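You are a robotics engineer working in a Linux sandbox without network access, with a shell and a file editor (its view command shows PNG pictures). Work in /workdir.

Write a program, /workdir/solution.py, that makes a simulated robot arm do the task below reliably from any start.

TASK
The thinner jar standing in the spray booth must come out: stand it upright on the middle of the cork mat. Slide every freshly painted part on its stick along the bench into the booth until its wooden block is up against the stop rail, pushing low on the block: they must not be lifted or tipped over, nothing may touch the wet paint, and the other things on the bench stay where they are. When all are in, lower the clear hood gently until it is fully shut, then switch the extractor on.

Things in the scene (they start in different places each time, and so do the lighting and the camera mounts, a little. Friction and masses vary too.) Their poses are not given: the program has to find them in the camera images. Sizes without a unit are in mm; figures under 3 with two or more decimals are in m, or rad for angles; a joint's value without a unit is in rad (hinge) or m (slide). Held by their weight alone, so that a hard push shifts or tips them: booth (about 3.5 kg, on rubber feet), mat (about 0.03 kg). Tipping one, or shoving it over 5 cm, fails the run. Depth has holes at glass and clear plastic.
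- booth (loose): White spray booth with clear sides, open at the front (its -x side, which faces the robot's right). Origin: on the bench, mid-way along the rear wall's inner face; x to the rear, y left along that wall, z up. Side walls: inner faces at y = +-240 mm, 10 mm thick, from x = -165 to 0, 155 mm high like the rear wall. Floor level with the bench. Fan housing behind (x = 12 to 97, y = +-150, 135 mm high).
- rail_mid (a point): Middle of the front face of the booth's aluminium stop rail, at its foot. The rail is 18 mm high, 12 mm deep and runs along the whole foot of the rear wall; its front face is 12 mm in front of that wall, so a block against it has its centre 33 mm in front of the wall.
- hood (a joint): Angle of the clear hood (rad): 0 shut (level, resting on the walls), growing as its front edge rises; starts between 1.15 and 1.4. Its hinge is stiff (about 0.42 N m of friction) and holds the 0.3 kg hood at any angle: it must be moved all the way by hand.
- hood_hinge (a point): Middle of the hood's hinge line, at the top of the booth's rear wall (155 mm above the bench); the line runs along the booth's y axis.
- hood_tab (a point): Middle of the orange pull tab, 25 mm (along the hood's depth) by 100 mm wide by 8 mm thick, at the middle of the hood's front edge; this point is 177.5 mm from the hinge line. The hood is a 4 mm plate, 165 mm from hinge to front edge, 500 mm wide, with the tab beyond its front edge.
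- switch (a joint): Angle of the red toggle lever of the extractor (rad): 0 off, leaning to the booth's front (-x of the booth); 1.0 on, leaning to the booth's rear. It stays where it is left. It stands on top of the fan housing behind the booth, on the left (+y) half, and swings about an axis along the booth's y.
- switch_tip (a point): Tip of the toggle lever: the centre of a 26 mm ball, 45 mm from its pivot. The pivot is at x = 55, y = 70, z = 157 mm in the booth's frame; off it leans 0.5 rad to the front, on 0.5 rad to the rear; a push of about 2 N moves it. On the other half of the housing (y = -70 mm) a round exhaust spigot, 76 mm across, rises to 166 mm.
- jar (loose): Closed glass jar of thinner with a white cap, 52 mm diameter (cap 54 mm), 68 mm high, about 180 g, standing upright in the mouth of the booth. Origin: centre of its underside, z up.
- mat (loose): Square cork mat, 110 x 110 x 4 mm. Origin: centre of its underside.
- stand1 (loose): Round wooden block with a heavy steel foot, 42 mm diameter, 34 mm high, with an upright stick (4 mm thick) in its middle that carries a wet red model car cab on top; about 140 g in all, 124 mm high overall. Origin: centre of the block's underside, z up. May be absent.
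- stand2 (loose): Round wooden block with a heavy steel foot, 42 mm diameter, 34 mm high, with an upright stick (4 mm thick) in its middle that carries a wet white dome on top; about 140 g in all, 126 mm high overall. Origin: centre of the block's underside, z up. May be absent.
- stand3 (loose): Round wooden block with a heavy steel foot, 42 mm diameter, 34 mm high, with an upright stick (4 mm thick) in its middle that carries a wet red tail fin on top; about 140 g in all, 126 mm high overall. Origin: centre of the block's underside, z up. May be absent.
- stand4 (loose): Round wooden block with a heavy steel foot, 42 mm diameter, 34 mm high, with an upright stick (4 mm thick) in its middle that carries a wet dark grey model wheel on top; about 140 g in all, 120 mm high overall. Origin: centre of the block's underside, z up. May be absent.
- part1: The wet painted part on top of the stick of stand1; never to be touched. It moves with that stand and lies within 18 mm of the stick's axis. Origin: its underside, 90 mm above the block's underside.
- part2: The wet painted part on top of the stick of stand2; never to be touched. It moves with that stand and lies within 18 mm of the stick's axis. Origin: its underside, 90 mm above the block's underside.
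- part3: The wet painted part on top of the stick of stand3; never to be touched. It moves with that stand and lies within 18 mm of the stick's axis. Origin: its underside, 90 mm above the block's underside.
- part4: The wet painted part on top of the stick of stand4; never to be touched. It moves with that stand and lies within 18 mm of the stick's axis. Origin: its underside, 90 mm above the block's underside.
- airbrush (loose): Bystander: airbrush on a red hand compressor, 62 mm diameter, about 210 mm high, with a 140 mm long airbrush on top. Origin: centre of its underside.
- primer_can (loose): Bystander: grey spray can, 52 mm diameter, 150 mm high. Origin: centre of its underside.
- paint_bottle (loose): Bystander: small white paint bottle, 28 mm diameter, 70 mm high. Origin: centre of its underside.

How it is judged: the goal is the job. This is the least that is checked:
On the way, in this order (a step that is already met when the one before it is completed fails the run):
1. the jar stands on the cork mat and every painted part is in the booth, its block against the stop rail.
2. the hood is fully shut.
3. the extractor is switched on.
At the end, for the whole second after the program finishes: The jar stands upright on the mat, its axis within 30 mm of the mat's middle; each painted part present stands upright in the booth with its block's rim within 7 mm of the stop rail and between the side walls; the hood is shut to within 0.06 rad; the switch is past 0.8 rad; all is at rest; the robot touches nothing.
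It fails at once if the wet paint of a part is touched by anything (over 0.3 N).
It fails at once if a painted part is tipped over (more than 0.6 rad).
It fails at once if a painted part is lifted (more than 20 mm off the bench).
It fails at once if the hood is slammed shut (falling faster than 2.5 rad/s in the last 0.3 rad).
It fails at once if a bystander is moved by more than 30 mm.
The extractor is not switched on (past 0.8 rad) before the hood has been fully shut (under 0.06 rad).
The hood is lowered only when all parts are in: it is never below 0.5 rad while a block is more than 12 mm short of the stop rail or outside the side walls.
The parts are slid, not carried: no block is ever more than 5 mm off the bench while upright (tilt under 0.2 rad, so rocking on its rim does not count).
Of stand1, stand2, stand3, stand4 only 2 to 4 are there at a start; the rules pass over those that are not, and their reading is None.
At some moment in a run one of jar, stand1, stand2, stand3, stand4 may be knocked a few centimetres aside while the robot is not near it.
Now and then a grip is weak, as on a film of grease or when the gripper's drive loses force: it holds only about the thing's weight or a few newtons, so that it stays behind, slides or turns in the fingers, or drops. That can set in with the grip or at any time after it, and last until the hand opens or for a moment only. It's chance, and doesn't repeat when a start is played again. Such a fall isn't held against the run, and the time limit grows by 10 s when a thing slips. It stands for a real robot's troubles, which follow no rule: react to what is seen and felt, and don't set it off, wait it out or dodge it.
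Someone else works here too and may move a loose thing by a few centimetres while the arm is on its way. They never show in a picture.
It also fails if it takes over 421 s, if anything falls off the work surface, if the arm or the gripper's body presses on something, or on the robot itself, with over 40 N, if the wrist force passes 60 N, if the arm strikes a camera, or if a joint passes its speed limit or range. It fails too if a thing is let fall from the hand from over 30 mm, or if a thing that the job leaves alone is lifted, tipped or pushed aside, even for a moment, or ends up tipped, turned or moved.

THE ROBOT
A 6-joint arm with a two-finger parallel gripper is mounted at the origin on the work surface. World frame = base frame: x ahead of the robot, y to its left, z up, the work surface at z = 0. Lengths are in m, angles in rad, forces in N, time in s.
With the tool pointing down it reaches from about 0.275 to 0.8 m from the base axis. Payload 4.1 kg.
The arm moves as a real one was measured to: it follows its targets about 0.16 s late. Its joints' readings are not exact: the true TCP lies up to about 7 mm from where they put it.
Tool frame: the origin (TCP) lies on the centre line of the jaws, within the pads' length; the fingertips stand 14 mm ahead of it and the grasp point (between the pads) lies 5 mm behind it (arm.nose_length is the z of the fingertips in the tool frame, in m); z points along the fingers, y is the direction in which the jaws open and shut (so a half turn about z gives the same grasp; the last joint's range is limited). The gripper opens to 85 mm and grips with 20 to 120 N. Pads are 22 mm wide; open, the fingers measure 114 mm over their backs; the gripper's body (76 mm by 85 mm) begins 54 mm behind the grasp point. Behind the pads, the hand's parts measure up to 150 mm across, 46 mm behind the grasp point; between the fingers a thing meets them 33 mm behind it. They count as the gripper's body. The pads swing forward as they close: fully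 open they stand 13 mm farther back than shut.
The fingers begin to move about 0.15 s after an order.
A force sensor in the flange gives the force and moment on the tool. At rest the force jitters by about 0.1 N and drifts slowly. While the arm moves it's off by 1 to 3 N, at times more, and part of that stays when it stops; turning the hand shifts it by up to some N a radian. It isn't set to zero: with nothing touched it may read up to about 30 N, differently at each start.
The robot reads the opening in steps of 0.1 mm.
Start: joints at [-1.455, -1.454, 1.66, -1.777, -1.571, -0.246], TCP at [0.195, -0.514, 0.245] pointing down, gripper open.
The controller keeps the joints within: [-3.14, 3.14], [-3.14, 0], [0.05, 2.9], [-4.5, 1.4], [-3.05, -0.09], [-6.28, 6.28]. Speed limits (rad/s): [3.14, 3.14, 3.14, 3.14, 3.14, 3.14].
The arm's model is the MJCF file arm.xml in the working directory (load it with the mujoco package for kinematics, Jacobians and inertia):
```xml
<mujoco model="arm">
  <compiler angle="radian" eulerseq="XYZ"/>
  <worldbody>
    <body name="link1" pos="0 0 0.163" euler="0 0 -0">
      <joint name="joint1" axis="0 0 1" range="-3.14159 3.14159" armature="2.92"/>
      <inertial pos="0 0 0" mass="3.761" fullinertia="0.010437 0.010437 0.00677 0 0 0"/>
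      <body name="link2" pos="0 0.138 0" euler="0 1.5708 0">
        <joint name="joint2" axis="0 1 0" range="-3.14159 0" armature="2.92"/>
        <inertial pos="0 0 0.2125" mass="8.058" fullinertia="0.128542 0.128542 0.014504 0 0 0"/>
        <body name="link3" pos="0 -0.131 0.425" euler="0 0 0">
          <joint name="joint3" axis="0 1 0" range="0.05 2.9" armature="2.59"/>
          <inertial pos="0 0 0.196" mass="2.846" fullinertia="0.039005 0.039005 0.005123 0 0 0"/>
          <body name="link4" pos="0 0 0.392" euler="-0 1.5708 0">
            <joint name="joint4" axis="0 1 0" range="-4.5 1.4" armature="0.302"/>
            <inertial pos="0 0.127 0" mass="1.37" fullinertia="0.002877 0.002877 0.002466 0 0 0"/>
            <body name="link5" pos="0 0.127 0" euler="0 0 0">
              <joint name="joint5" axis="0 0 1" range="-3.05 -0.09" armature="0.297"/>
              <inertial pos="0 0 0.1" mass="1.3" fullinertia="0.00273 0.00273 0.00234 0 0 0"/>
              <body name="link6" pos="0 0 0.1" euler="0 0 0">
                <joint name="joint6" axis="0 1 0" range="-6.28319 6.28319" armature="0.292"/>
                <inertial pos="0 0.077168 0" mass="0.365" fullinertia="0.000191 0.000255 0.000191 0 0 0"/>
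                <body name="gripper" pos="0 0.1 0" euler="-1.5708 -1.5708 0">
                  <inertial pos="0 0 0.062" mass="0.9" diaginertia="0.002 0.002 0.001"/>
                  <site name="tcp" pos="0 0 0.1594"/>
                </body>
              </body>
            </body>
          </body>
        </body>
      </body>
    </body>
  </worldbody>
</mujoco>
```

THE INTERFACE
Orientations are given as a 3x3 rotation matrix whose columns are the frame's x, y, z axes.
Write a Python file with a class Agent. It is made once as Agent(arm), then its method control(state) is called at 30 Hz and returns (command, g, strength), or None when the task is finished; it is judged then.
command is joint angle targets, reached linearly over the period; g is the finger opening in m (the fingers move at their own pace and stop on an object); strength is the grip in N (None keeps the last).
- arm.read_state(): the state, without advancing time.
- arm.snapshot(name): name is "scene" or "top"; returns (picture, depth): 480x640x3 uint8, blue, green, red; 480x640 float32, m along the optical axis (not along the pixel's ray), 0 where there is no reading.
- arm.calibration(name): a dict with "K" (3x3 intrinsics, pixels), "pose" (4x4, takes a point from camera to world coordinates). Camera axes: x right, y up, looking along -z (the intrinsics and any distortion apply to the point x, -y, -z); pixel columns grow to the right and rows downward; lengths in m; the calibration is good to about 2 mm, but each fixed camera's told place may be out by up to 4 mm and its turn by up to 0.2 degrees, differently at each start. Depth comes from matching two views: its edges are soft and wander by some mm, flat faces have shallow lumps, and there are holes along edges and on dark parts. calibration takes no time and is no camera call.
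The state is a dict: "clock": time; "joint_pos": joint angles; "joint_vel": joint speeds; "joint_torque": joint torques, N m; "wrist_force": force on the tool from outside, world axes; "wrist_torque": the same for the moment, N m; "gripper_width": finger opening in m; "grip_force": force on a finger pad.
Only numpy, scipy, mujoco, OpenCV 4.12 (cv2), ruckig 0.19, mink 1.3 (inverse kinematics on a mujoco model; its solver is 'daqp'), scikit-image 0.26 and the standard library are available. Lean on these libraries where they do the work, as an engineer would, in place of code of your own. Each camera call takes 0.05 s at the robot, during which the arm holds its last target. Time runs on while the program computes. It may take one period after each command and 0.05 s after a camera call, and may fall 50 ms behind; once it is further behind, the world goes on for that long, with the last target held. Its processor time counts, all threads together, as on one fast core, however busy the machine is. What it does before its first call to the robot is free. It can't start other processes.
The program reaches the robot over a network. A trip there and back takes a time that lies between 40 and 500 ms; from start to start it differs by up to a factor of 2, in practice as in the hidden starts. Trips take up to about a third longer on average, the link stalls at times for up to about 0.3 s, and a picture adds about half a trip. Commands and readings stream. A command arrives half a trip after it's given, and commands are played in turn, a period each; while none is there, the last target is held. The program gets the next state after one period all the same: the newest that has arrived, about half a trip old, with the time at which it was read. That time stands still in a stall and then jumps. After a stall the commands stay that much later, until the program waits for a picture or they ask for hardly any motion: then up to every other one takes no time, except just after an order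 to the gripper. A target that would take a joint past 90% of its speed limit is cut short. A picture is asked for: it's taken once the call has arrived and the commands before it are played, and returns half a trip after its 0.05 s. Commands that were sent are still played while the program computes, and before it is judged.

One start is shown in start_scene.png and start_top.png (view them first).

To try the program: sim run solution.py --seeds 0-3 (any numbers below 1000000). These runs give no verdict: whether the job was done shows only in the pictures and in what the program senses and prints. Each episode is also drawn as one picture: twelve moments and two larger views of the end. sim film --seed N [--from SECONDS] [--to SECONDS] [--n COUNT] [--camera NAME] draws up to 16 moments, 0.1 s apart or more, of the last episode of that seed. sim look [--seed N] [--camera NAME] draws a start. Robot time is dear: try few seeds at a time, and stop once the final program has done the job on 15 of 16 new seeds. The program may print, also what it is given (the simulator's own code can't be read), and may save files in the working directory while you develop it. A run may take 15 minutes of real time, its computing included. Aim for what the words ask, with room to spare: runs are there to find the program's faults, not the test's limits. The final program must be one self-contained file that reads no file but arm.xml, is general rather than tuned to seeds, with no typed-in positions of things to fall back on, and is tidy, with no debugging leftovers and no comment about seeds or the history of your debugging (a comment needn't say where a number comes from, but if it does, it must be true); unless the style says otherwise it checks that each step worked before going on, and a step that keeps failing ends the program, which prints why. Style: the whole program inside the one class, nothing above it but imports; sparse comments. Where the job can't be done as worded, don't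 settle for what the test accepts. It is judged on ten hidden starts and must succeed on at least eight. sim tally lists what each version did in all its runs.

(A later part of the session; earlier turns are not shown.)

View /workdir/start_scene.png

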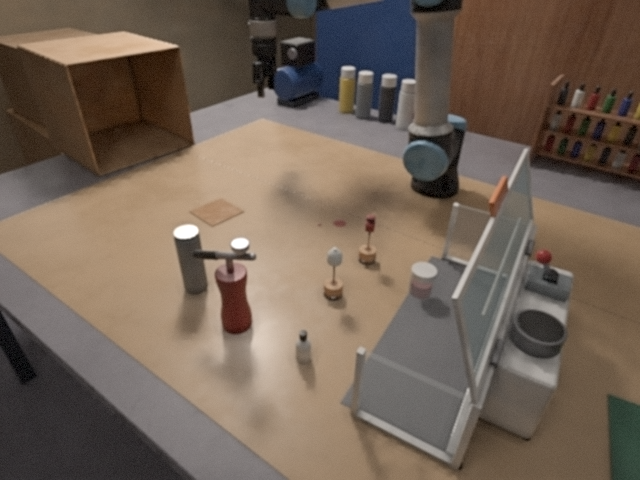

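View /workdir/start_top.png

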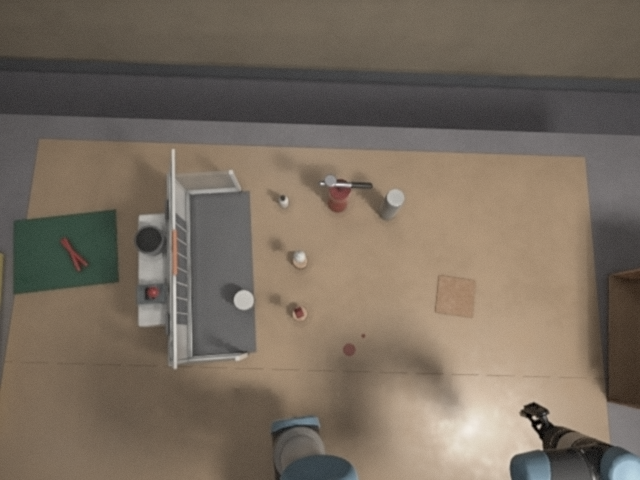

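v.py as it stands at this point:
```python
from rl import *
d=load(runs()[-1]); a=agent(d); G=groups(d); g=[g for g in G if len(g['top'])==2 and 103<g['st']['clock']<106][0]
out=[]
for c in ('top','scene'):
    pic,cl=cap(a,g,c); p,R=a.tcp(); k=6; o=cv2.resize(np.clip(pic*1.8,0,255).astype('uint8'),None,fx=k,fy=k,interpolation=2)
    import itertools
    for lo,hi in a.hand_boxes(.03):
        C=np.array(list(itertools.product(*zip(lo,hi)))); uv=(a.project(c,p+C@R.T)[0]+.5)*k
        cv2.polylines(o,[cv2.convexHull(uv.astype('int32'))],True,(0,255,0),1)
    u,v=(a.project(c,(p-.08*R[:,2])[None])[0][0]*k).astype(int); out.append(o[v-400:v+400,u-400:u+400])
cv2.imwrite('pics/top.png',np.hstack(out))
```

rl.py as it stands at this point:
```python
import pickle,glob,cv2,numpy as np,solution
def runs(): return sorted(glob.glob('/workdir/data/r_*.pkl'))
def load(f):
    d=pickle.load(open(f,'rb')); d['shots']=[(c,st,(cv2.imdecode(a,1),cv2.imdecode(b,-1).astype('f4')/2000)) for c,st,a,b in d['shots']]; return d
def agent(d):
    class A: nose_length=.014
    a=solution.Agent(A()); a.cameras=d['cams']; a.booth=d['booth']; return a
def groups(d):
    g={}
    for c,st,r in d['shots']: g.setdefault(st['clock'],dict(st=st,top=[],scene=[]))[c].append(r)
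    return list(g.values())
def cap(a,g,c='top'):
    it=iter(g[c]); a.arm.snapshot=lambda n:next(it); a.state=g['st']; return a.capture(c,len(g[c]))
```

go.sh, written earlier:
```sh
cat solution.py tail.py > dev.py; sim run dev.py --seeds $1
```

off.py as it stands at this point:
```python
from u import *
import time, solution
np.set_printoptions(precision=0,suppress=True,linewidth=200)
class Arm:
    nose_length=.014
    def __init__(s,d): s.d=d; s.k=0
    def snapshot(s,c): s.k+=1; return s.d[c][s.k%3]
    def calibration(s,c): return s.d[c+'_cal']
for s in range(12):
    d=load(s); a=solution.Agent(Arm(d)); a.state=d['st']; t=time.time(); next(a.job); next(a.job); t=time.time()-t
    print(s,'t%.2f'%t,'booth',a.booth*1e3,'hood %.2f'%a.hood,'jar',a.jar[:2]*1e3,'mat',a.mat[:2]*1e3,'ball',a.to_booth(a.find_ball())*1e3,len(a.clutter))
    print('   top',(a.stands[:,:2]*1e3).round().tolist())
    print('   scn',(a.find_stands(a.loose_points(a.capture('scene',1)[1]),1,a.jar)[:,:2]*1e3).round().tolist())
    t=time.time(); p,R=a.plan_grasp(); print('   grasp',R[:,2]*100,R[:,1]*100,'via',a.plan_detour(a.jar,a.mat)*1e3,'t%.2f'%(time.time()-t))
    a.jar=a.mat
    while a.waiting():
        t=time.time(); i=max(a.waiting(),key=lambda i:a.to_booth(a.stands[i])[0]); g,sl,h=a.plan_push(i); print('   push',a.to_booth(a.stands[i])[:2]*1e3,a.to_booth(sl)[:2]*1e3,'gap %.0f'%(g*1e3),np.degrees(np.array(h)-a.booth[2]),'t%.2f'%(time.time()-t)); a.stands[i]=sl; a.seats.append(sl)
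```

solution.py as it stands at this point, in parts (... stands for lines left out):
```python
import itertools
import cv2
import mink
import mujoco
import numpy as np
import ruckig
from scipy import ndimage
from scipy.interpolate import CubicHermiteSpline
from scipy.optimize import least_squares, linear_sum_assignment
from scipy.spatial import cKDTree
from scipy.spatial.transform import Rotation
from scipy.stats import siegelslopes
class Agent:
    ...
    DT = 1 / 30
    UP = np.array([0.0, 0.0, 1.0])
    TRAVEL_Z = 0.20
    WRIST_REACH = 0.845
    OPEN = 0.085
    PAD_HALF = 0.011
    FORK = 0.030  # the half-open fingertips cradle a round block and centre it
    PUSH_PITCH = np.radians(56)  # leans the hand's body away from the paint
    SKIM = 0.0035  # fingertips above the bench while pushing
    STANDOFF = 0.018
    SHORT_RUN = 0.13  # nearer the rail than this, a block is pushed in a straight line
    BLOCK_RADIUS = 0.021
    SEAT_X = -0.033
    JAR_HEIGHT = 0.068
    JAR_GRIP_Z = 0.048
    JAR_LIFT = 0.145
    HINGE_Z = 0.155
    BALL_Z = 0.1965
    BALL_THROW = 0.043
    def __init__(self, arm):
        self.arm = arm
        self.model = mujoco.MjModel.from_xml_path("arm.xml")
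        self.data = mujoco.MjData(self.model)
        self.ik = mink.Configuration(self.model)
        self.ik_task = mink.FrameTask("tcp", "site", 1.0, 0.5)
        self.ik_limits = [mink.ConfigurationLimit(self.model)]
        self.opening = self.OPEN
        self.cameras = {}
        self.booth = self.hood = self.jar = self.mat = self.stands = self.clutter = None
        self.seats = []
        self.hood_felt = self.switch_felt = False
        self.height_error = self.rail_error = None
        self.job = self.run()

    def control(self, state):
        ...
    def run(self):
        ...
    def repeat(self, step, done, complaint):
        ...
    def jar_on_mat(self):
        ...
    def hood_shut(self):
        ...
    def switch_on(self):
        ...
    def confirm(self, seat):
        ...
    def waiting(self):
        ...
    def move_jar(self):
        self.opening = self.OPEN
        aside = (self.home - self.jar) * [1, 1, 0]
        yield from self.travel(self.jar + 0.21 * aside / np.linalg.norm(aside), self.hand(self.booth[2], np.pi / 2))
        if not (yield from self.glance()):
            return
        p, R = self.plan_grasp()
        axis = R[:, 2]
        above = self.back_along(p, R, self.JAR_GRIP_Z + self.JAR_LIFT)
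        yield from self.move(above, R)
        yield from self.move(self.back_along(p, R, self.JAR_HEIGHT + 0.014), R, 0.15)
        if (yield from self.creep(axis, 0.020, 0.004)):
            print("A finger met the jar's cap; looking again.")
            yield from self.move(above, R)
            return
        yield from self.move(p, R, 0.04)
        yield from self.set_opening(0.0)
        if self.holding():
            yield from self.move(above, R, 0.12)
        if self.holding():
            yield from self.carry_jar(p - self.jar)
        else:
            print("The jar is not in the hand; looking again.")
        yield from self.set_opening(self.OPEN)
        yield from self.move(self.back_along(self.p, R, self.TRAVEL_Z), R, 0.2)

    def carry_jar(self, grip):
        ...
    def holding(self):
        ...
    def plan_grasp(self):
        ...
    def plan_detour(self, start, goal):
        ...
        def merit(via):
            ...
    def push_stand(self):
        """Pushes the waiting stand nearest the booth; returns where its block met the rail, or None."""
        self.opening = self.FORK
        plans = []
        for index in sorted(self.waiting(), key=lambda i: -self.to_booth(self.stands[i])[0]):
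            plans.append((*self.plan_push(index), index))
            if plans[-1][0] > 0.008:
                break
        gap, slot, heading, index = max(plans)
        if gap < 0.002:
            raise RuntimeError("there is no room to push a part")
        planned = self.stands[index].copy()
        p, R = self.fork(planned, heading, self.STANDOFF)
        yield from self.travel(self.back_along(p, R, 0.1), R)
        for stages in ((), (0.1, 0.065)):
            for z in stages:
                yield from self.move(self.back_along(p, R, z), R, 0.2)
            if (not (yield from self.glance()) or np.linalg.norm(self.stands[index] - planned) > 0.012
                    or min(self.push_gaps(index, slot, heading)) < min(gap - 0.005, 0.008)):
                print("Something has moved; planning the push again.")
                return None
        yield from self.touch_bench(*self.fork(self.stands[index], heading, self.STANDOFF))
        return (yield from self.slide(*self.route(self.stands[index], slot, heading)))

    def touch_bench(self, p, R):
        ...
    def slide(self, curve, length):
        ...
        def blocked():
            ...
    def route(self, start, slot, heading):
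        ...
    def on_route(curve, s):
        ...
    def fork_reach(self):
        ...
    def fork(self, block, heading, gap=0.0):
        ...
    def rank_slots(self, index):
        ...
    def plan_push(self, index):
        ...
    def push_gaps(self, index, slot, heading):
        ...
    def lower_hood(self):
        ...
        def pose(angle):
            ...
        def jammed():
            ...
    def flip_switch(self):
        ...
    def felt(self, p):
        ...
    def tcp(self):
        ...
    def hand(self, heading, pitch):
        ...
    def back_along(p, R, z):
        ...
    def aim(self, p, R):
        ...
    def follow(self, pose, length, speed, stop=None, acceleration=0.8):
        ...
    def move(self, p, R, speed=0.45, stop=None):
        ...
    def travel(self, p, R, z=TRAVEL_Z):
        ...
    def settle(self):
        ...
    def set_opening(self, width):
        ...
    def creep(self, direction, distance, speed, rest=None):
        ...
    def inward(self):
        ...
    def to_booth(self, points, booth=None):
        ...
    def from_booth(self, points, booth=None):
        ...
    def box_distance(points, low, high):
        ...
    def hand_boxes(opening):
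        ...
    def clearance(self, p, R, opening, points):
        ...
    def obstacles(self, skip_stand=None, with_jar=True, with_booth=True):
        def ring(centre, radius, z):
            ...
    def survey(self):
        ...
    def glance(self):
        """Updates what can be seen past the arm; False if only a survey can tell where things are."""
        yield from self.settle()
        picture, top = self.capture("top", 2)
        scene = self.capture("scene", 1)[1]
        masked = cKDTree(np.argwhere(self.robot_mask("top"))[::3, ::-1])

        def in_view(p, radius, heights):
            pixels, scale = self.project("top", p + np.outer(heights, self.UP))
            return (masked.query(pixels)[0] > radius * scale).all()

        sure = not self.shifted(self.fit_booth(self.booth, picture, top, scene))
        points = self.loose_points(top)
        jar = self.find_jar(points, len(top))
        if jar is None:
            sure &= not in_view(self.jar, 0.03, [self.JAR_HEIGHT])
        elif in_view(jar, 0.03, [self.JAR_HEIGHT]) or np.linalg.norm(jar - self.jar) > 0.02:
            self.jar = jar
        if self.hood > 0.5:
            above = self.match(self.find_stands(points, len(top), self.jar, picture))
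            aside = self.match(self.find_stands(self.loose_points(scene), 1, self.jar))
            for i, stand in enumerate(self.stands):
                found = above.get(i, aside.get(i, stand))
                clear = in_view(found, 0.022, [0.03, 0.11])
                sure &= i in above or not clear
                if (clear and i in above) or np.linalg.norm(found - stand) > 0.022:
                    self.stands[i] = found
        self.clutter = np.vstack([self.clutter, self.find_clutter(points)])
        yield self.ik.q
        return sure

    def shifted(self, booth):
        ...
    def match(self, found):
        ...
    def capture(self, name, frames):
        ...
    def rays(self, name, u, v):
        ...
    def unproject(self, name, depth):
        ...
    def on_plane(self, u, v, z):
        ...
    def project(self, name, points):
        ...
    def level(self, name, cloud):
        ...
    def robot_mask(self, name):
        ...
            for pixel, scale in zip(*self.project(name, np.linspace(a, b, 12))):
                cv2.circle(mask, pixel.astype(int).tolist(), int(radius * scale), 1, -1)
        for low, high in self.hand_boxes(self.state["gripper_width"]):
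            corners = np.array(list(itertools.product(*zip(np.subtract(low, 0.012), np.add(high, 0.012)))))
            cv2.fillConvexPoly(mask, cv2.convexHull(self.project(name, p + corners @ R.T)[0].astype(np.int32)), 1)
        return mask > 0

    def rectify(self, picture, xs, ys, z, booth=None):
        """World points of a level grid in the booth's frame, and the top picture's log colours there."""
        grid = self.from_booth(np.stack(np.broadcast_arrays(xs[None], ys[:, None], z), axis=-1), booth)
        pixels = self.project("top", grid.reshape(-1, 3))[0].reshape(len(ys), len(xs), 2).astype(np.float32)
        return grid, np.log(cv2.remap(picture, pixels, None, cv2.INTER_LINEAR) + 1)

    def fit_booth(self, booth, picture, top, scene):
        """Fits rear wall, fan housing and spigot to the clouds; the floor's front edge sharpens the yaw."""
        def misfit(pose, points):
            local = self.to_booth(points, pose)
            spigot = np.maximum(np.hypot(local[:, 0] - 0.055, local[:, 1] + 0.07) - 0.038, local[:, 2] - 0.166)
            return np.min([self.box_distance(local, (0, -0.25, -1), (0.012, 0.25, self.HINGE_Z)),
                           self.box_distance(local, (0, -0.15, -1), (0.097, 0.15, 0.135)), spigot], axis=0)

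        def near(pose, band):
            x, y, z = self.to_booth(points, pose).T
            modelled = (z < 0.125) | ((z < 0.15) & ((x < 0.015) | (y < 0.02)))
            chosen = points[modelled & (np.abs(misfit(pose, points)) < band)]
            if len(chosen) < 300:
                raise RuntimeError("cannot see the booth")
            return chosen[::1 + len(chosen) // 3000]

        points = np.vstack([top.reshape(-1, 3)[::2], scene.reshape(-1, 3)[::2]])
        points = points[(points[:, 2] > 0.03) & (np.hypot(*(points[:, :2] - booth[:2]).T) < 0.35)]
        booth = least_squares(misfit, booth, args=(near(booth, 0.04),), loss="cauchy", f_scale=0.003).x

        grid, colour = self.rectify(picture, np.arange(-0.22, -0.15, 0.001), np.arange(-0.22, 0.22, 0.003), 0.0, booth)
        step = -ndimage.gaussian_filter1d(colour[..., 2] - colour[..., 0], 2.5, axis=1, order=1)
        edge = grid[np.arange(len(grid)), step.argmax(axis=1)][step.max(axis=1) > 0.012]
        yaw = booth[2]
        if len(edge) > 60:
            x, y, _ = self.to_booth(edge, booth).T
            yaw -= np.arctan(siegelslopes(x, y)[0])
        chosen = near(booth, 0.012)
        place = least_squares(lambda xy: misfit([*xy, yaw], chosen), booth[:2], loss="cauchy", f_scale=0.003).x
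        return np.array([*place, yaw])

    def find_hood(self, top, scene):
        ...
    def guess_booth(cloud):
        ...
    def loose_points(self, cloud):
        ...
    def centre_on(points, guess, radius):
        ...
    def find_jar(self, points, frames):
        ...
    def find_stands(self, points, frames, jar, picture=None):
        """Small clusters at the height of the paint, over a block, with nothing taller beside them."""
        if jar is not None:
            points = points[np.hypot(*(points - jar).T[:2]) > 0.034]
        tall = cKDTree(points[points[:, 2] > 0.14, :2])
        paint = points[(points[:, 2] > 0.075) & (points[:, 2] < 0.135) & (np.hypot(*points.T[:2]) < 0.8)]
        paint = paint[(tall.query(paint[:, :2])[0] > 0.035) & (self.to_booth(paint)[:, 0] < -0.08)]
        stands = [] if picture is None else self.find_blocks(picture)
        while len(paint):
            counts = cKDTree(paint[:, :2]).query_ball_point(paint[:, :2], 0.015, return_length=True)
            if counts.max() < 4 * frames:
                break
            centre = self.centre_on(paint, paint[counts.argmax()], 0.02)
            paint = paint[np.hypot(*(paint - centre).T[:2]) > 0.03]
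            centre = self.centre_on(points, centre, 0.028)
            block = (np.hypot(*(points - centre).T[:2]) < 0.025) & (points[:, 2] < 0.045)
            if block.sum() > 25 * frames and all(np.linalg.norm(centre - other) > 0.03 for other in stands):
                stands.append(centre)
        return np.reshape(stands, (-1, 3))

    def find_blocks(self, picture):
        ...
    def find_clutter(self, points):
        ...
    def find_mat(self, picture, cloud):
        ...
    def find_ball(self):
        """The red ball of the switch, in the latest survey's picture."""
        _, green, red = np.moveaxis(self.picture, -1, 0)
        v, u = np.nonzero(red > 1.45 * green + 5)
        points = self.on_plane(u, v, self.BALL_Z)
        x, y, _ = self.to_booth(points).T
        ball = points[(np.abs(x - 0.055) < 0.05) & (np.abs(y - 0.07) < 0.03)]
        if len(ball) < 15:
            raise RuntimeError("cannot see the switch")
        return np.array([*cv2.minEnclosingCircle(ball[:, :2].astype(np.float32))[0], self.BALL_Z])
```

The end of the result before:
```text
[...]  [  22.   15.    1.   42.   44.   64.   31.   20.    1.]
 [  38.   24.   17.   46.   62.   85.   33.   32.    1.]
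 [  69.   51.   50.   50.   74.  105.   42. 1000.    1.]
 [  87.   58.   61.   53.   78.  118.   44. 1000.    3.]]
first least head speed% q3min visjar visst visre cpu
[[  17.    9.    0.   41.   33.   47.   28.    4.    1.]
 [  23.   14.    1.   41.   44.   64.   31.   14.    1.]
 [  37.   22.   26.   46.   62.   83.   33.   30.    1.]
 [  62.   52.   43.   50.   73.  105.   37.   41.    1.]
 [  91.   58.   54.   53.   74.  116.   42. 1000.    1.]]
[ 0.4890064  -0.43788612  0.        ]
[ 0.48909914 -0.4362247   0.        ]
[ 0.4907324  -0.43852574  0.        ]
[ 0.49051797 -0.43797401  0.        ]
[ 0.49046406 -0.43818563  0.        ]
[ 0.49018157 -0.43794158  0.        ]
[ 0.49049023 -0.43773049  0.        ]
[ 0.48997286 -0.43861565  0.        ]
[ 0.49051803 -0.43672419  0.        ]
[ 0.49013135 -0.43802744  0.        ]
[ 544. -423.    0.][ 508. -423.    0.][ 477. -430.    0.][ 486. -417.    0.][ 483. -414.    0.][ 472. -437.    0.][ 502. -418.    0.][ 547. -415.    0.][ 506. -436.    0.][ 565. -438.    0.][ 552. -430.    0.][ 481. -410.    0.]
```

```bash
cd /workdir; tail -n 20 mc?.txt | cut -c1-200; cat > v.py <<'E'
exec(open('off.py').read().split('for s in range')[0])
d=load(0); a=solution.Agent(Arm(d)); a.state=d['st']; next(a.job); next(a.job); a.jar=a.mat
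a.stands=a.from_booth(np.array([[-274.0, -40.0,0], [-33.0, -135.0,0], [-296.0, 30.0,0]])/1e3)
for i in (0,2):
  print(a.rank_slots(i)*1e3)
  for sl in a.rank_slots(i)[[0,3,7]]: print(i,sl,[np.array(a.push_gaps(i,sl,a.booth[2]+t))*1e3 for t in (-.8,-.45,-.2,0,.2,.45,.8)])
E
python v.py
```

```text
==> mc1.txt <==
12 st there is no room to push a part [[-274.0, -40.0], [-33.0, -135.0], [-296.0, 30.0]] [-759.  -60.]
first least head speed% q3min visjar visst visre cpu
[[  21.   11.    1.   41.   41.   56.   29.    7.    1.]
 [  26.   15.    1.   41.   50.   64.   30.   21.    1.]
 [  34.   26.   17.   46.   63.   84.   33.   31.    1.]
 [  65.   44.   36.   50.   75.  110.   39. 1000.    1.]
 [ 102.   58.   48.   53.   81.  120.   42. 1000.    3.]]

==> mc2.txt <==

==> mc3.txt <==
first least head speed% q3min visjar visst visre cpu
[[  18.    9.    0.   41.   41.   53.   30.   12.    1.]
 [  22.   15.    1.   42.   44.   64.   31.   20.    1.]
 [  38.   24.   17.   46.   62.   85.   33.   32.    1.]
 [  69.   51.   50.   50.   74.  105.   42. 1000.    1.]
 [  87.   58.   61.   53.   78.  118.   44. 1000.    3.]]

==> mc4.txt <==
first least head speed% q3min visjar visst visre cpu
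[[  17.    9.    0.   41.   33.   47.   28.    4.    1.]
 [  23.   14.    1.   41.   44.   64.   31.   14.    1.]
 [  37.   22.   26.   46.   62.   83.   33.   30.    1.]
 [  62.   52.   43.   50.   73.  105.   37.   41.    1.]
 [  91.   58.   54.   53.   74.  116.   42. 1000.    1.]]
[-45. -30. -15.   0.  15. -60.  30.  45.]
0 -0.045 [array([-16., -28.]), array([-3., -9.]), array([ 9., -9.]), array([18., -7.]), array([ 28., -10.]), array([ 39., -26.]), array([ 38., -35.])]
0 0.0 [array([-16., -28.]), array([-3., -9.]), array([ 9., -8.]), array([18., -7.]), array([28., -8.]), array([ 39., -12.]), array([ 38., -31.])]
0 0.04500000000000001 [array([-16., -28.]), array([-3., -9.]), array([ 9., -8.]), array([18., -5.]), array([28., -3.]), array([39., -8.]), array([ 38., -19.])]
[ 45.  60.  75.  90. 105. 120. 135.  30.]
2 0.04500000000000001 [array([ 77., -38.]), array([ 65., -32.]), array([ 56., -14.]), array([47., -9.]), array([38., -7.]), array([26., -1.]), array([ 9., -9.])]
2 0.09 [array([ 77., -35.]), array([ 65., -36.]), array([ 56., -24.]), array([ 47., -14.]), array([38., -7.]), array([26., -6.]), array([ 9., -9.])]
2 0.03 [array([ 77., -36.]), array([ 65., -27.]), array([ 56., -10.]), array([47., -9.]), array([38., -4.]), array([26.,  1.]), array([ 9., -9.])]
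```

```bash
cd /workdir; OMP_NUM_THREADS=1 python -X faulthandler -u mc.py 2; echo rc $?; free -m
```

```text
first least head speed% q3min visjar visst visre cpu
[[  23.    9.    1.   39.   47.   56.   30.    8.    1.]
 [  25.   13.    1.   41.   47.   64.   31.   21.    1.]
 [  37.   24.   17.   46.   62.   84.   33.   30.    1.]
 [  71.   55.   34.   50.   72.  105.   39. 1000.    1.]
 [  73.   58.   51.   51.   74.  113.   46. 1000.    2.]]
rc 0
               total        used        free      shared  buff/cache   available
Mem:            8009         540        7182          13         521        7469
Swap:              0           0           0
```

```bash
cd /workdir; rm data/r_*; (bash go.sh 109-111; bash go.sh 113-113) | grep -v -e 'glance True' -e drawn
```

```text
seed 109: ran (157.93 s, 1.18 s of it while the program computed)
  peaks (forces smoothed over 0.04 s; joint_speed as a share of its limit): {'wrist_N': 21.57, 'joint_speed': 0.43}
  printed:
    1.9 survey hood 1.36 jar-mat [ 94. 609.] st [[-319, 108], [-543, -56]]
      creep [ 0.  0. -1.] False 20.0 of 20 mm, 6.0 s w 85.0
      creep [-0. -0. -1.] True 37.3 of 46 mm, 9.8 s w 53.1
    43.1 survey hood 1.37 jar-mat [2. 3.] st [[-320, 108], [-545, -57]]
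      creep [-0. -0. -1.] True 11.5 of 20 mm, 4.9 s w 30.0
      slide to [-33. 105.] [-1. -1. -1. -1. -1. -0.  0.] herr -1.5 gap [107.9  57.7]
      creep [ 0.  1. -0.] True 20.2 of 35 mm, 11.3 s w 30.0
      rail_err 3.2
    81.4 survey hood 1.36 jar-mat [2. 4.] st [[-38, 112], [-545, -56]]
      confirm x -37.1 [-7.3 -7.9] 1
      creep [-0. -0. -1.] True 4.1 of 15 mm, 2.5 s w 30.0
      slide to [-33. -60.] [-0. -1. -1. -1. -1. -0.  0.] herr -0.6 gap [59.8 58.5]
      creep [ 0.  1. -0.] True 8.3 of 28 mm, 5.3 s w 30.0
      rail_err 1.5
    115.3 survey hood 1.37 jar-mat [2. 5.] st [[-38, -52], [-38, 110]]
      confirm x -36.5 [-8.2 -6.2] 2
      creep [-0. -0. -1.] True 12.6 of 30 mm, 5.2 s w 20.0
    137.7 survey hood 0.02 jar-mat [1. 4.] st [[-38, -52], [-38, 110]]
      creep [0. 1. 0.] True 9.1 of 28 mm, 5.8 s w 8.0
    156.2 survey hood 0.02 jar-mat [2. 4.] st [[-38, -52], [-38, 110]]
      ball [ 35.9  69.8 196.5] [ 77.8  70.1 196.5]
    Done at 156 s with 2 parts in the booth.
seed 110: ran (217.31 s, 1.67 s of it while the program computed)
  peaks (forces smoothed over 0.04 s; joint_speed as a share of its limit): {'wrist_N': 24.85, 'joint_speed': 0.45}; upsets: ['stand2 knocked at 72.2 s']
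  printed:
    1.8 survey hood 1.26 jar-mat [-40. 608.] st [[-314, -17], [-549, -21], [-327, 153], [-533, 147]]
      creep [-0.  0. -1.] False 20.0 of 20 mm, 5.9 s w 85.0
      creep [-0. -0. -1.] True 36.5 of 46 mm, 9.6 s w 53.1
    41.7 survey hood 1.26 jar-mat [-4.  5.] st [[-551, -22], [-316, -16], [-326, 154], [-532, 146]]
      creep [-0. -0. -1.] True 11.0 of 20 mm, 4.7 s w 30.0
      slide to [-33. -45.] [-6. -7. -8. -8. -6. -2.  0.] herr -1.0 gap [33.1 33.1]
      creep [-0.  1. -0.] True 15.4 of 35 mm, 8.8 s w 30.0
      rail_err -1.6
    77.1 survey hood 1.26 jar-mat [-3.  5.] st [[-34, -32], [-325, 151], [-550, -22], [-532, 146]]
      confirm x -33.2 [-13.    0.6] 1
      creep [-0. -0. -1.] True 5.8 of 15 mm, 3.0 s w 30.0
      slide to [-33. 135.] [-29. -20.  -3.   6.   8.   4.   0.] herr -1.8 gap [39.9 37.1]
      creep [-0.  1. -0.] True 11.8 of 28 mm, 7.2 s w 30.1
      rail_err 0.2
    109.2 survey hood 1.26 jar-mat [-3.  5.] st [[-32, 144], [-34, -32], [-533, 145], [-550, -22]]
      confirm x -31.1 [-9.   0.7] 2
      creep [-0. -0. -1.] True 4.4 of 15 mm, 2.5 s w 30.0
      slide to [-33.  60.] [-10. -12. -13. -13. -10.  -5.   0.] herr -1.2 gap [89.7 26.6]
      creep [-0.  1. -0.] True 9.2 of 28 mm, 5.7 s w 30.0
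      rail_err -0.6
    142.4 survey hood 1.26 jar-mat [-3.  5.] st [[-34, 70], [-34, -32], [-32, 144], [-548, -21]]
      confirm x -33.4 [-10.   -0.5] 3
      creep [-0. -0. -1.] True 4.5 of 15 mm, 2.5 s w 30.0
      slide to [ -33. -120.] [-11. -13. -15. -14. -11.  -5.   0.] herr -0.6 gap [59.5 23.8]
      creep [-0.  1. -0.] True 8.3 of 28 mm, 5.3 s w 30.0
      rail_err -2.2
    176.2 survey hood 1.26 jar-mat [-4.  5.] st [[-34, -108], [-34, 70], [-34, -32], [-32, 144]]
      confirm x -33.4 [-12.    1.2] 4
      creep [-0. -0. -1.] True 12.4 of 30 mm, 5.1 s w 20.0
    197.6 survey hood 0.02 jar-mat [-5.  6.] st [[-34, -108], [-34, 70], [-34, -32], [-32, 144]]
      creep [-0.  1.  0.] True 8.1 of 28 mm, 5.3 s w 8.0
    215.5 survey hood 0.02 jar-mat [-4.  4.] st [[-34, -108], [-34, 70], [-34, -32], [-32, 144]]
      ball [ 37.1  73.4 196.5] [ 78.6  72.4 196.5]
    Done at 215 s with 4 parts in the booth.
seed 111: ran (220.97 s, 1.97 s of it while the program computed)
  peaks (forces smoothed over 0.04 s; joint_speed as a share of its limit): {'wrist_N': 13.21, 'joint_speed': 0.43}; upsets: ['jar knocked at 37.5 s']
  printed:
    1.4 survey hood 1.42 jar-mat [ 63. 597.] st [[-308, 108], [-512, -21], [-307, -50]]
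      creep [-0.  0. -1.] False 20.0 of 20 mm, 5.8 s w 85.0
      creep [-0. -0. -1.] True 37.1 of 46 mm, 9.7 s w 53.1
    40.3 survey hood 1.42 jar-mat [-12. -39.] st [[-307, 110], [-513, -20], [-307, -51]]
    42.7  glance False hood 1.42 jar-mat [-11. -40.] st [[-307, 110], [-514, -20], [-306, -49]]
    45.6 survey hood 1.42 jar-mat [-12. -40.] st [[-307, 109], [-512, -21], [-306, -50]]
      creep [-0.  0. -1.] False 20.0 of 20 mm, 5.9 s w 85.0
      creep [-0. -0. -1.] True 41.7 of 46 mm, 10.8 s w 53.2
    82.2 survey hood 1.42 jar-mat [ 1. -1.] st [[-308, 109], [-512, -21], [-306, -49]]
      creep [-0. -0. -1.] True 10.5 of 20 mm, 4.4 s w 30.0
      slide to [-33. -60.] [ 23.  15.  -5. -14. -14.  -5.   0.] herr -0.5 gap [34.8 34.8]
      creep [-0.  1. -0.] True 21.7 of 35 mm, 11.8 s w 30.0
      rail_err 4.7
    118.8 survey hood 1.42 jar-mat [ 0. -1.] st [[-38, -54], [-307, 107], [-513, -21]]
      confirm x -37.3 [-5.6 -9.9] 1
      creep [-0. -0. -1.] True 5.8 of 15 mm, 2.8 s w 30.0
      slide to [-33. 135.] [6. 7. 9. 8. 6. 2. 0.] herr -1.3 gap [50.6 37.1]
      creep [-0.  1. -0.] True 11.7 of 28 mm, 6.8 s w 30.0
      rail_err 6.4
    148.8 survey hood 1.42 jar-mat [ 0. -3.] st [[-38, -54], [-36, 138], [-513, -21]]
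      confirm x -35.4 [-2.6 -9.5] 2
      creep [-0. -0. -1.] True 4.1 of 15 mm, 2.3 s w 30.0
      slide to [-33.  45.] [ 8. 10. 11. 10.  8.  4.  0.] herr -0.4 gap [62.7 31.1]
      creep [-0.  1. -0.] True 9.2 of 28 mm, 5.6 s w 30.0
      rail_err 5.6
    180.6 survey hood 1.42 jar-mat [-1. -3.] st [[-38, -54], [-36, 48], [-36, 138]]
      confirm x -35.3 [-2.7 -8.7] 3
      creep [-0. -0. -1.] True 12.8 of 30 mm, 5.1 s w 20.0
    202.3 survey hood 0.01 jar-mat [ 0. -2.] st [[-38, -54], [-36, 48], [-36, 138]]
      creep [-0.  1.  0.] True 7.3 of 28 mm, 4.7 s w 8.0
    219.1 survey hood 0.01 jar-mat [-0. -3.] st [[-38, -54], [-36, 48], [-36, 138]]
      ball [ 36.8  67.3 196.5] [ 78.6  67.6 196.5]
    Done at 219 s with 3 parts in the booth.
3 run
seed 113: ran (214.32 s, 1.83 s of it while the program computed)
  peaks (forces smoothed over 0.04 s; joint_speed as a share of its limit): {'wrist_N': 22.01, 'joint_speed': 0.44}
  printed:
    1.6 survey hood 1.38 jar-mat [-41. 592.] st [[-284, -48], [-515, 95], [-301, 100], [-546, -47]]
      creep [-0.  0. -1.] False 20.0 of 20 mm, 5.8 s w 85.0
      creep [-0. -0. -1.] True 36.9 of 46 mm, 9.8 s w 53.1
    41.3 survey hood 1.38 jar-mat [3. 9.] st [[-283, -49], [-515, 94], [-300, 99], [-546, -49]]
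      creep [-0. -0. -1.] True 10.9 of 20 mm, 4.7 s w 30.0
      slide to [-33. -45.] [1. 1. 1. 1. 0. 0. 0.] herr -0.9 gap [54.7 54.7]
      creep [-0.  1. -0.] True 15.5 of 35 mm, 8.8 s w 30.0
      rail_err -1.5
    75.6 survey hood 1.38 jar-mat [4. 9.] st [[-36, -46], [-513, 94], [-301, 99], [-547, -51]]
      confirm x -35.9 [ 1.  -1.5] 1
      creep [-0. -0. -1.] True 5.1 of 15 mm, 2.7 s w 30.0
      slide to [-33. 135.] [33. 26. 10. -0. -4. -2.  0.] herr -1.1 gap [47.7 31.4]
      creep [-0.  1. -0.] True 11.2 of 28 mm, 6.7 s w 30.0
      rail_err -0.2
    106.2 survey hood 1.38 jar-mat [5. 9.] st [[-34, 132], [-36, -46], [-514, 94], [-544, -46]]
      confirm x -34.3 [ 3.  -0.7] 2
      creep [-0. -0. -1.] True 4.9 of 15 mm, 2.6 s w 30.0
      slide to [-33.  45.] [-6. -7. -8. -8. -6. -3.  0.] herr -1.0 gap [61.2 29. ]
      creep [-0.  1. -0.] True 9.4 of 28 mm, 5.9 s w 30.0
      rail_err -0.9
    139.1 survey hood 1.38 jar-mat [4. 9.] st [[-36, 132], [-36, 42], [-34, -46], [-546, -50]]
      confirm x -35.2 [ 3.1 -2. ] 3
      creep [-0. -0. -1.] True 4.6 of 15 mm, 2.5 s w 30.0
      slide to [ -33. -135.] [ -9. -12. -14. -13. -10.  -5.   0.] herr -0.6 gap [61.  29.7]
      creep [-0.  1. -0.] True 8.8 of 28 mm, 5.5 s w 30.0
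      rail_err -2.1
    172.4 survey hood 1.38 jar-mat [4. 9.] st [[-34, -134], [-34, 132], [-36, 42], [-36, -46]]
      confirm x -33.4 [-1.   1.1] 4
      creep [-0. -0. -1.] True 12.7 of 30 mm, 5.4 s w 20.0
    194.3 survey hood 0.02 jar-mat [4. 9.] st [[-34, -134], [-34, 132], [-36, 42], [-36, -46]]
      creep [-0.  1.  0.] True 9.5 of 28 mm, 5.9 s w 8.0
    212.5 survey hood 0.02 jar-mat [3. 8.] st [[-34, -134], [-34, 132], [-36, 42], [-36, -46]]
      ball [ 36.3  64.6 196.5] [ 78.3  64.  196.5]
    Done at 213 s with 4 parts in the booth.
1 run
```

```bash
cd /workdir; cat > v.py <<'E'
from rl import *
from scipy import ndimage
np.set_printoptions(precision=1,suppress=True,linewidth=200)
out=[]
for n,f in enumerate(runs()):
    d=load(f); a=agent(d)
    for g in groups(d):
        if len(g['top'])!=2: continue
        pic,cl=cap(a,g); p,R=a.tcp()
        if n==2 and 40<g['st']['clock']<46:
            sc=cap(a,g,'scene')[1]; pts=a.loose_points(cl); j=a.find_jar(pts,2)
            print('dbg',(a.fit_booth(a.booth,pic,cl,sc)-a.booth)*1e3,j,a.find_stands(pts,2,j,pic)*1e3)
        if p[2]>.08: continue
        ys=np.arange(-.095,.0951,.001); zs=np.arange(-.065,-.0,.002)
        G=p+ys[None,:,None]*R[:,1]+zs[:,None,None]*R[:,2]
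        px=a.project('top',G.reshape(-1,3))[0].reshape(len(zs),-1,2).astype('f4')
        im=cv2.remap(pic,px,None,cv2.INTER_LINEAR); red=im[...,2]
        lo,hi=np.percentile(red,[15,85]); D=np.clip((lo+.45*(hi-lo)-red)/(.25*(hi-lo)),0,1)
        sym=sum(np.convolve(r,r) for r in D); sh=(sym.argmax()/2)*.001+ys[0]
        print(n,'%.0f'%g['st']['clock'],p*1e3,'lo hi',lo,hi,'offset',sh*R[:2,1]*1e3,'q %.2f'%(sym.max()/(D*D).sum()))
        out.append(cv2.resize(np.hstack([np.clip(im*1.5,0,255).astype('uint8'),cv2.cvtColor((D*255).astype('uint8'),8)]),None,fx=2,fy=4))
out+=[out[0]*0]*(len(out)%2)
cv2.imwrite('pics/top.png',np.vstack([np.hstack(out[i:i+2]) for i in range(0,len(out),2)]))
E
python v.py
```

View /workdir/pics/top.png

```text
0 49 [436.8 -44.4  65.1] lo hi 27.97021484375 105.587890625 offset [-0.5  0. ] q 0.94
0 87 [ 592.7 -276.6   65.1] lo hi 33.5970703125 109.353564453125 offset [ 1.5 -0.1] q 0.90
1 48 [583.6 -54.9  65.1] lo hi 24.9908203125 148.36484375 offset [-3.5  0.3] q 0.91
1 83 [385.9 -55.4  65.1] lo hi 29.261669921875 138.79765625 offset [-4.8  2.6] q 0.97
1 115 [ 416.9 -272.9   65.1] lo hi 30.75234375 161.217578125 offset [-3.   0.5] q 0.94
1 148 [ 582.1 -286.6   65.1] lo hi 28.671875 174.190283203125 offset [-2.9  0.6] q 0.89
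dbg [-0.5  0.6 -3.4] [ 0.6 -0.5  0. ] [[ 584.1 -192.3    0. ]
 [ 605.    16.4    0. ]]
2 88 [639.2 -55.5  65.1] lo hi 29.466699218749998 158.6712890625 offset [0.5 0.2] q 0.86
2 124 [460.1 -69.9  65.1] lo hi 30.69462890625 158.34140625 offset [-0. -0.] q 0.99
2 154 [ 598.8 -270.8   65.1] lo hi 33.72890625 172.593359375 offset [1.5 0.3] q 0.92
3 47 [599.2 -35.3  65.1] lo hi 39.2529296875 153.487890625 offset [7.5 0.3] q 0.90
3 81 [493.5 -43.9  65.1] lo hi 47.060791015625 160.63046875 offset [5.3 3.7] q 0.79
3 112 [ 452.7 -270.2   65.1] lo hi 49.038867187499996 162.436328125 offset [ 5.5 -0.4] q 0.93
3 145 [ 592.8 -298.3   65.1] lo hi 43.489599609375 155.54697265625 offset [ 6.4 -0.9] q 0.87
```

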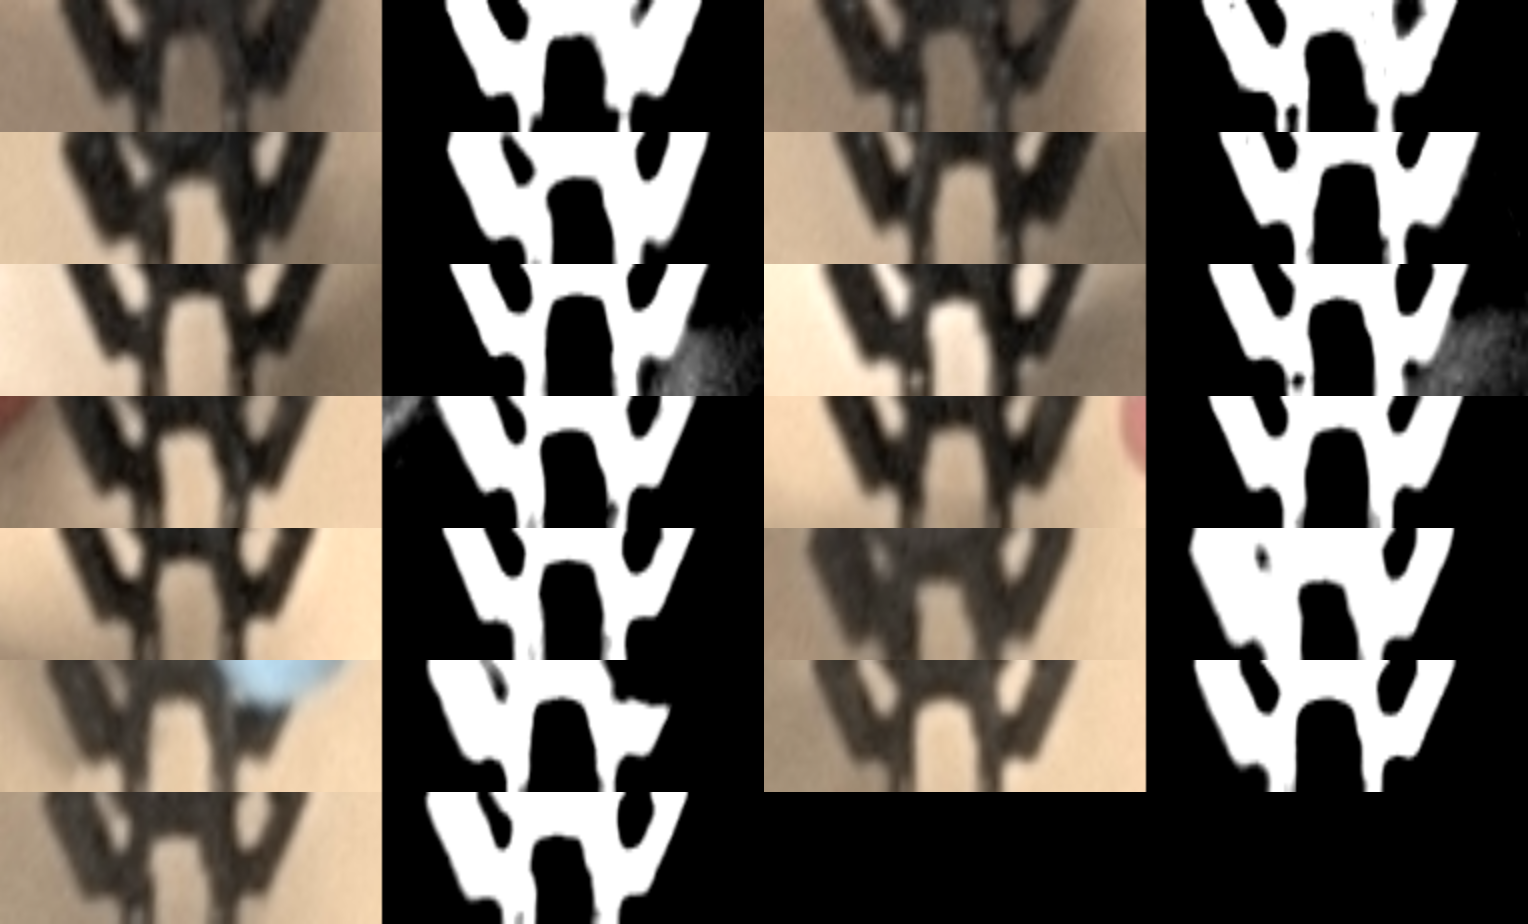

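```bash
cd /workdir; cat > v.py <<'E'
from rl import *
from scipy.spatial import cKDTree
np.set_printoptions(precision=1,suppress=True,linewidth=200)
for n,f in enumerate(runs()):
    d=load(f); a=agent(d); S=None
    for g in groups(d):
        if len(g['top'])<2: continue
        pic,cl=cap(a,g); pts=a.loose_points(cl); k=len(cl)
        if S is None: S=a.find_stands(pts,k,a.find_jar(pts,k),pic)
        r=[]
        for s in S:
            q=pts[np.hypot(*(pts-s).T[:2])<.025]; h=q[q[:,2]>.075]
            r.append((int((q[:,2]<.045).sum()/k),int((q[:,2]>.06).sum()/k),int(len(h)/k), int(cKDTree(h[:,:2]).query_ball_point(h[:,:2],.015,return_length=True).max()/k) if len(h) else 0))
        t=g['st']['clock']
        if t<90: print(n,round(t),k,r)
        if n==2 and 41<t<44:
            o=pic.astype('uint8'); o[a.robot_mask('top')]//=2; cv2.imwrite('pics/top.png',cv2.resize(o[180:400,200:520],None,fx=3,fy=3))
E
python v.py
```

```text
0 0 3 [(57, 78, 66, 65), (108, 33, 28, 28)]
0 5 2 [(0, 0, 0, 0), (103, 22, 20, 20)]
0 41 3 [(62, 77, 63, 62), (114, 52, 39, 39)]
0 45 2 [(46, 72, 65, 65), (109, 28, 25, 25)]
0 49 2 [(64, 84, 73, 72), (107, 39, 29, 29)]
0 80 3 [(0, 0, 0, 0), (110, 46, 37, 37)]
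0 84 2 [(0, 0, 0, 0), (107, 46, 36, 36)]
0 87 2 [(0, 0, 0, 0), (114, 32, 25, 25)]
1 0 3 [(46, 66, 58, 58), (115, 55, 45, 45), (61, 51, 43, 43), (83, 50, 40, 39)]
1 4 2 [(47, 62, 55, 55), (104, 56, 48, 48), (0, 0, 0, 0), (77, 36, 29, 27)]
1 40 3 [(39, 58, 54, 54), (115, 65, 55, 54), (68, 56, 48, 48), (88, 48, 39, 37)]
1 44 2 [(46, 86, 75, 73), (0, 0, 0, 0), (71, 87, 70, 66), (21, 0, 0, 0)]
1 48 2 [(52, 60, 56, 55), (0, 0, 0, 0), (69, 61, 50, 50), (0, 0, 0, 0)]
1 75 3 [(0, 0, 0, 0), (107, 51, 43, 43), (68, 57, 49, 48), (81, 42, 35, 33)]
1 79 2 [(0, 0, 0, 0), (113, 60, 51, 51), (61, 61, 49, 49), (42, 34, 30, 30)]
1 83 2 [(0, 0, 0, 0), (119, 70, 59, 59), (58, 44, 39, 39), (80, 30, 24, 24)]
2 0 3 [(47, 137, 118, 96), (83, 78, 67, 63), (83, 33, 28, 28)]
2 4 2 [(0, 0, 0, 0), (80, 80, 68, 64), (0, 0, 0, 0)]
2 39 3 [(41, 117, 104, 95), (84, 76, 66, 63), (97, 41, 29, 29)]
2 42 2 [(24, 110, 102, 92), (80, 87, 74, 71), (81, 34, 26, 26)]
2 44 3 [(42, 108, 98, 93), (82, 62, 56, 55), (92, 30, 24, 24)]
2 47 2 [(45, 111, 98, 88), (77, 59, 51, 50), (89, 41, 30, 30)]
2 80 3 [(21, 123, 110, 96), (86, 72, 61, 60), (85, 32, 30, 30)]
2 81 3 [(39, 127, 112, 96), (85, 80, 68, 66), (84, 21, 20, 20)]
2 85 2 [(39, 119, 105, 94), (85, 75, 63, 62), (93, 41, 29, 29)]
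2 88 2 [(24, 118, 110, 97), (0, 0, 0, 0), (88, 40, 30, 30)]
3 0 3 [(58, 79, 70, 68), (82, 87, 70, 68), (62, 56, 44, 44), (123, 16, 13, 13)]
3 4 2 [(61, 69, 63, 62), (71, 74, 68, 64), (27, 43, 37, 37), (120, 19, 15, 15)]
3 40 3 [(60, 75, 67, 66), (81, 70, 61, 59), (64, 66, 51, 50), (109, 26, 21, 21)]
3 44 2 [(52, 92, 79, 75), (62, 27, 23, 23), (63, 72, 54, 52), (0, 0, 0, 0)]
3 47 2 [(59, 80, 71, 69), (0, 0, 0, 0), (61, 54, 47, 47), (0, 0, 0, 0)]
3 74 3 [(0, 0, 0, 0), (77, 75, 63, 61), (75, 63, 47, 46), (108, 35, 26, 26)]
3 78 2 [(0, 0, 0, 0), (11, 0, 0, 0), (61, 56, 48, 47), (0, 0, 0, 0)]
3 81 2 [(0, 0, 0, 0), (0, 0, 0, 0), (59, 49, 39, 39), (0, 0, 0, 0)]
```

```bash
cd /workdir; python - <<'E'
exec(open('ed.py').read())
rep('''"""Small clusters at the height of the paint, over a block, with nothing taller beside them."""''','''"""Small clusters that rise to the height of the paint, with nothing taller beside them."""''')
rep('''            block = (np.hypot(*(points - centre).T[:2]) < 0.025) & (points[:, 2] < 0.045)
            if block.sum() > 25 * frames and all(np.linalg.norm(centre - other) > 0.03 for other in stands):
''','''            heights = points[np.hypot(*(points - centre).T[:2]) < 0.025, 2]
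            solid = len(heights) > 55 * frames and (heights > 0.075).sum() >= 4 * frames
            if solid and all(np.linalg.norm(centre - other) > 0.03 for other in stands):
''')
rep('''        yield from self.touch_bench(*self.fork(self.stands[index], heading, self.STANDOFF))
        return (yield from self.slide(*self.route(self.stands[index], slot, heading)))
''','''        start = self.stands[index] - self.hand_offset()
        yield from self.touch_bench(*self.fork(start, heading, self.STANDOFF))
        return (yield from self.slide(*self.route(start, slot, heading)))
''')
rep('''        picture, top = self.capture("top", 2)
''','''        picture, top = self.picture, self.top = self.capture("top", 2)
''')
rep("in the latest survey's picture","in the latest picture")
between("    def rectify(","    def fit_booth",'''    def sample(self, picture, grid):
        """The top picture's colours at a grid of world points."""
        pixels = self.project("top", grid.reshape(-1, 3))[0].reshape(*grid.shape[:2], 2).astype(np.float32)
        return cv2.remap(picture, pixels, None, cv2.INTER_LINEAR)

    def rectify(self, picture, xs, ys, z, booth=None):
        """World points of a level grid in the booth's frame, and the top picture's log colours there."""
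        grid = self.from_booth(np.stack(np.broadcast_arrays(xs[None], ys[:, None], z), axis=-1), booth)
        return grid, np.log(self.sample(picture, grid) + 1)

    def hand_offset(self):
        """How far to one side the camera sees the fingers, from the symmetry of their dark outline."""
        across, along = np.linspace(-0.085, 0.085, 171), np.linspace(-0.046, 0, 24)
        grid = self.p + across[None, :, None] * self.R[:, 1] + along[:, None, None] * self.R[:, 2]
        red = self.sample(self.picture, grid)[..., 2]
        dark, light = np.percentile(red, [10, 85])
        outline = np.clip(1.6 - 4 * (red - dark) / (light - dark + 1), 0, 1)
        symmetry = sum(np.convolve(row, row) for row in outline)
        shift = across[0] + 0.0005 * symmetry.argmax()
        trusted = symmetry.max() > 0.75 * (outline ** 2).sum() and abs(shift) < 0.015 and light > 2 * dark
        return trusted * shift * self.R[:, 1]

''')
rep('''        axis = R[:, 2]
''','''        p = p + self.grasp_shift * R[:, 1]
''')
rep("self.creep(axis, 0.020","self.creep(R[:, 2], 0.020")
rep('''            print("A finger met the jar's cap; looking again.")
''','''            print("A finger met the jar's cap; looking again.")
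            self.grasp_shift = -self.grasp_shift or 0.006
''')
rep('''        self.seats = []
        self.hood_felt''','''        self.seats = []
        self.grasp_shift = 0.0
        self.hood_felt''')
open('solution.py','w').write(s)
s=open('tail.py').read()
s+='''    def hand_offset(s):
        r=super().hand_offset(); print('  hand',r*1e3); return r
'''
open('tail.py','w').write(s)
E
cat > v.py <<'E'
from rl import *
np.set_printoptions(precision=1,suppress=True,linewidth=200)
for n,f in enumerate(runs()):
    d=load(f); a=agent(d); r=[];h=[]
    for g in groups(d):
        if len(g['top'])<2: continue
        pic,cl=cap(a,g); pts=a.loose_points(cl); k=len(cl); a.picture=pic; a.p,a.R=a.tcp(); j=a.find_jar(pts,k)
        if k==3: r.append(len(a.find_stands(pts,k,j,pic)))
        if a.p[2]<.08: h.append(a.hand_offset()[:2]*1e3)
    print(r,h)
E
python v.py; sed -i '/plan_push(i); print/d; /while a.waiting/d' off.py; OMP_NUM_THREADS=1 python off.py | grep -e top -e scn
```

```text
[2, 2, 2, 2, 0, 0] [array([-0.5,  0. ]), array([ 2. , -0.1])]
[4, 4, 4, 4, 4, 4, 0, 0] [array([-3.5,  0.3]), array([-5.3,  2.9]), array([-3.5,  0.6]), array([-2.5,  0.5])]
[3, 3, 3, 3, 3, 3, 3, 3, 0, 0] [array([0.9, 0.4]), array([-0., -0.]), array([1.5, 0.3])]
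[4, 4, 4, 4, 4, 4, 0, 0] [array([7. , 0.3]), array([5.3, 3.7]), array([ 5.5, -0.4]), array([ 6.4, -0.9])]
   top [[578.0, 41.0], [423.0, 44.0], [597.0, -203.0], [436.0, -225.0]]
   scn [[577.0, 40.0], [418.0, 40.0], [594.0, -210.0], [434.0, -235.0]]
   top [[428.0, -194.0], [436.0, 23.0], [605.0, -188.0]]
   scn [[446.0, 25.0], [607.0, -189.0], [439.0, -195.0]]
   top [[593.0, 51.0], [600.0, -215.0], [427.0, 26.0], [430.0, -212.0]]
   scn [[601.0, 52.0], [597.0, -213.0], [429.0, -211.0], [428.0, 28.0]]
   top [[433.0, -224.0], [606.0, 23.0], [439.0, 29.0]]
   scn [[611.0, 25.0], [445.0, 28.0], [435.0, -229.0]]
   top [[435.0, 23.0], [572.0, -207.0], [581.0, 47.0]]
   scn [[447.0, 29.0], [581.0, -204.0], [590.0, 51.0]]
   top [[420.0, -203.0], [569.0, -200.0], [599.0, 26.0], [428.0, 28.0]]
   scn [[431.0, -208.0], [433.0, 26.0], [609.0, 28.0], [578.0, -203.0]]
   top [[436.0, -198.0], [452.0, 13.0], [584.0, -195.0]]
   scn [[462.0, 11.0], [445.0, -202.0], [597.0, -196.0]]
   top [[564.0, -227.0], [457.0, -217.0]]
   scn [[573.0, -228.0]]
   top [[583.0, 15.0], [580.0, -230.0], [429.0, 12.0]]
   scn [[593.0, 22.0], [584.0, -226.0], [434.0, 20.0]]
   top [[428.0, 12.0], [609.0, -191.0], [454.0, -215.0]]
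   scn [[422.0, 10.0], [611.0, -194.0], [446.0, -216.0]]
   top [[432.0, 28.0], [602.0, 10.0]]
   scn [[613.0, 20.0], [441.0, 39.0], [658.0, 179.0]]
   top [[438.0, -187.0], [595.0, 41.0], [439.0, 38.0]]
   scn [[604.0, 35.0], [446.0, -191.0], [445.0, 35.0]]
```

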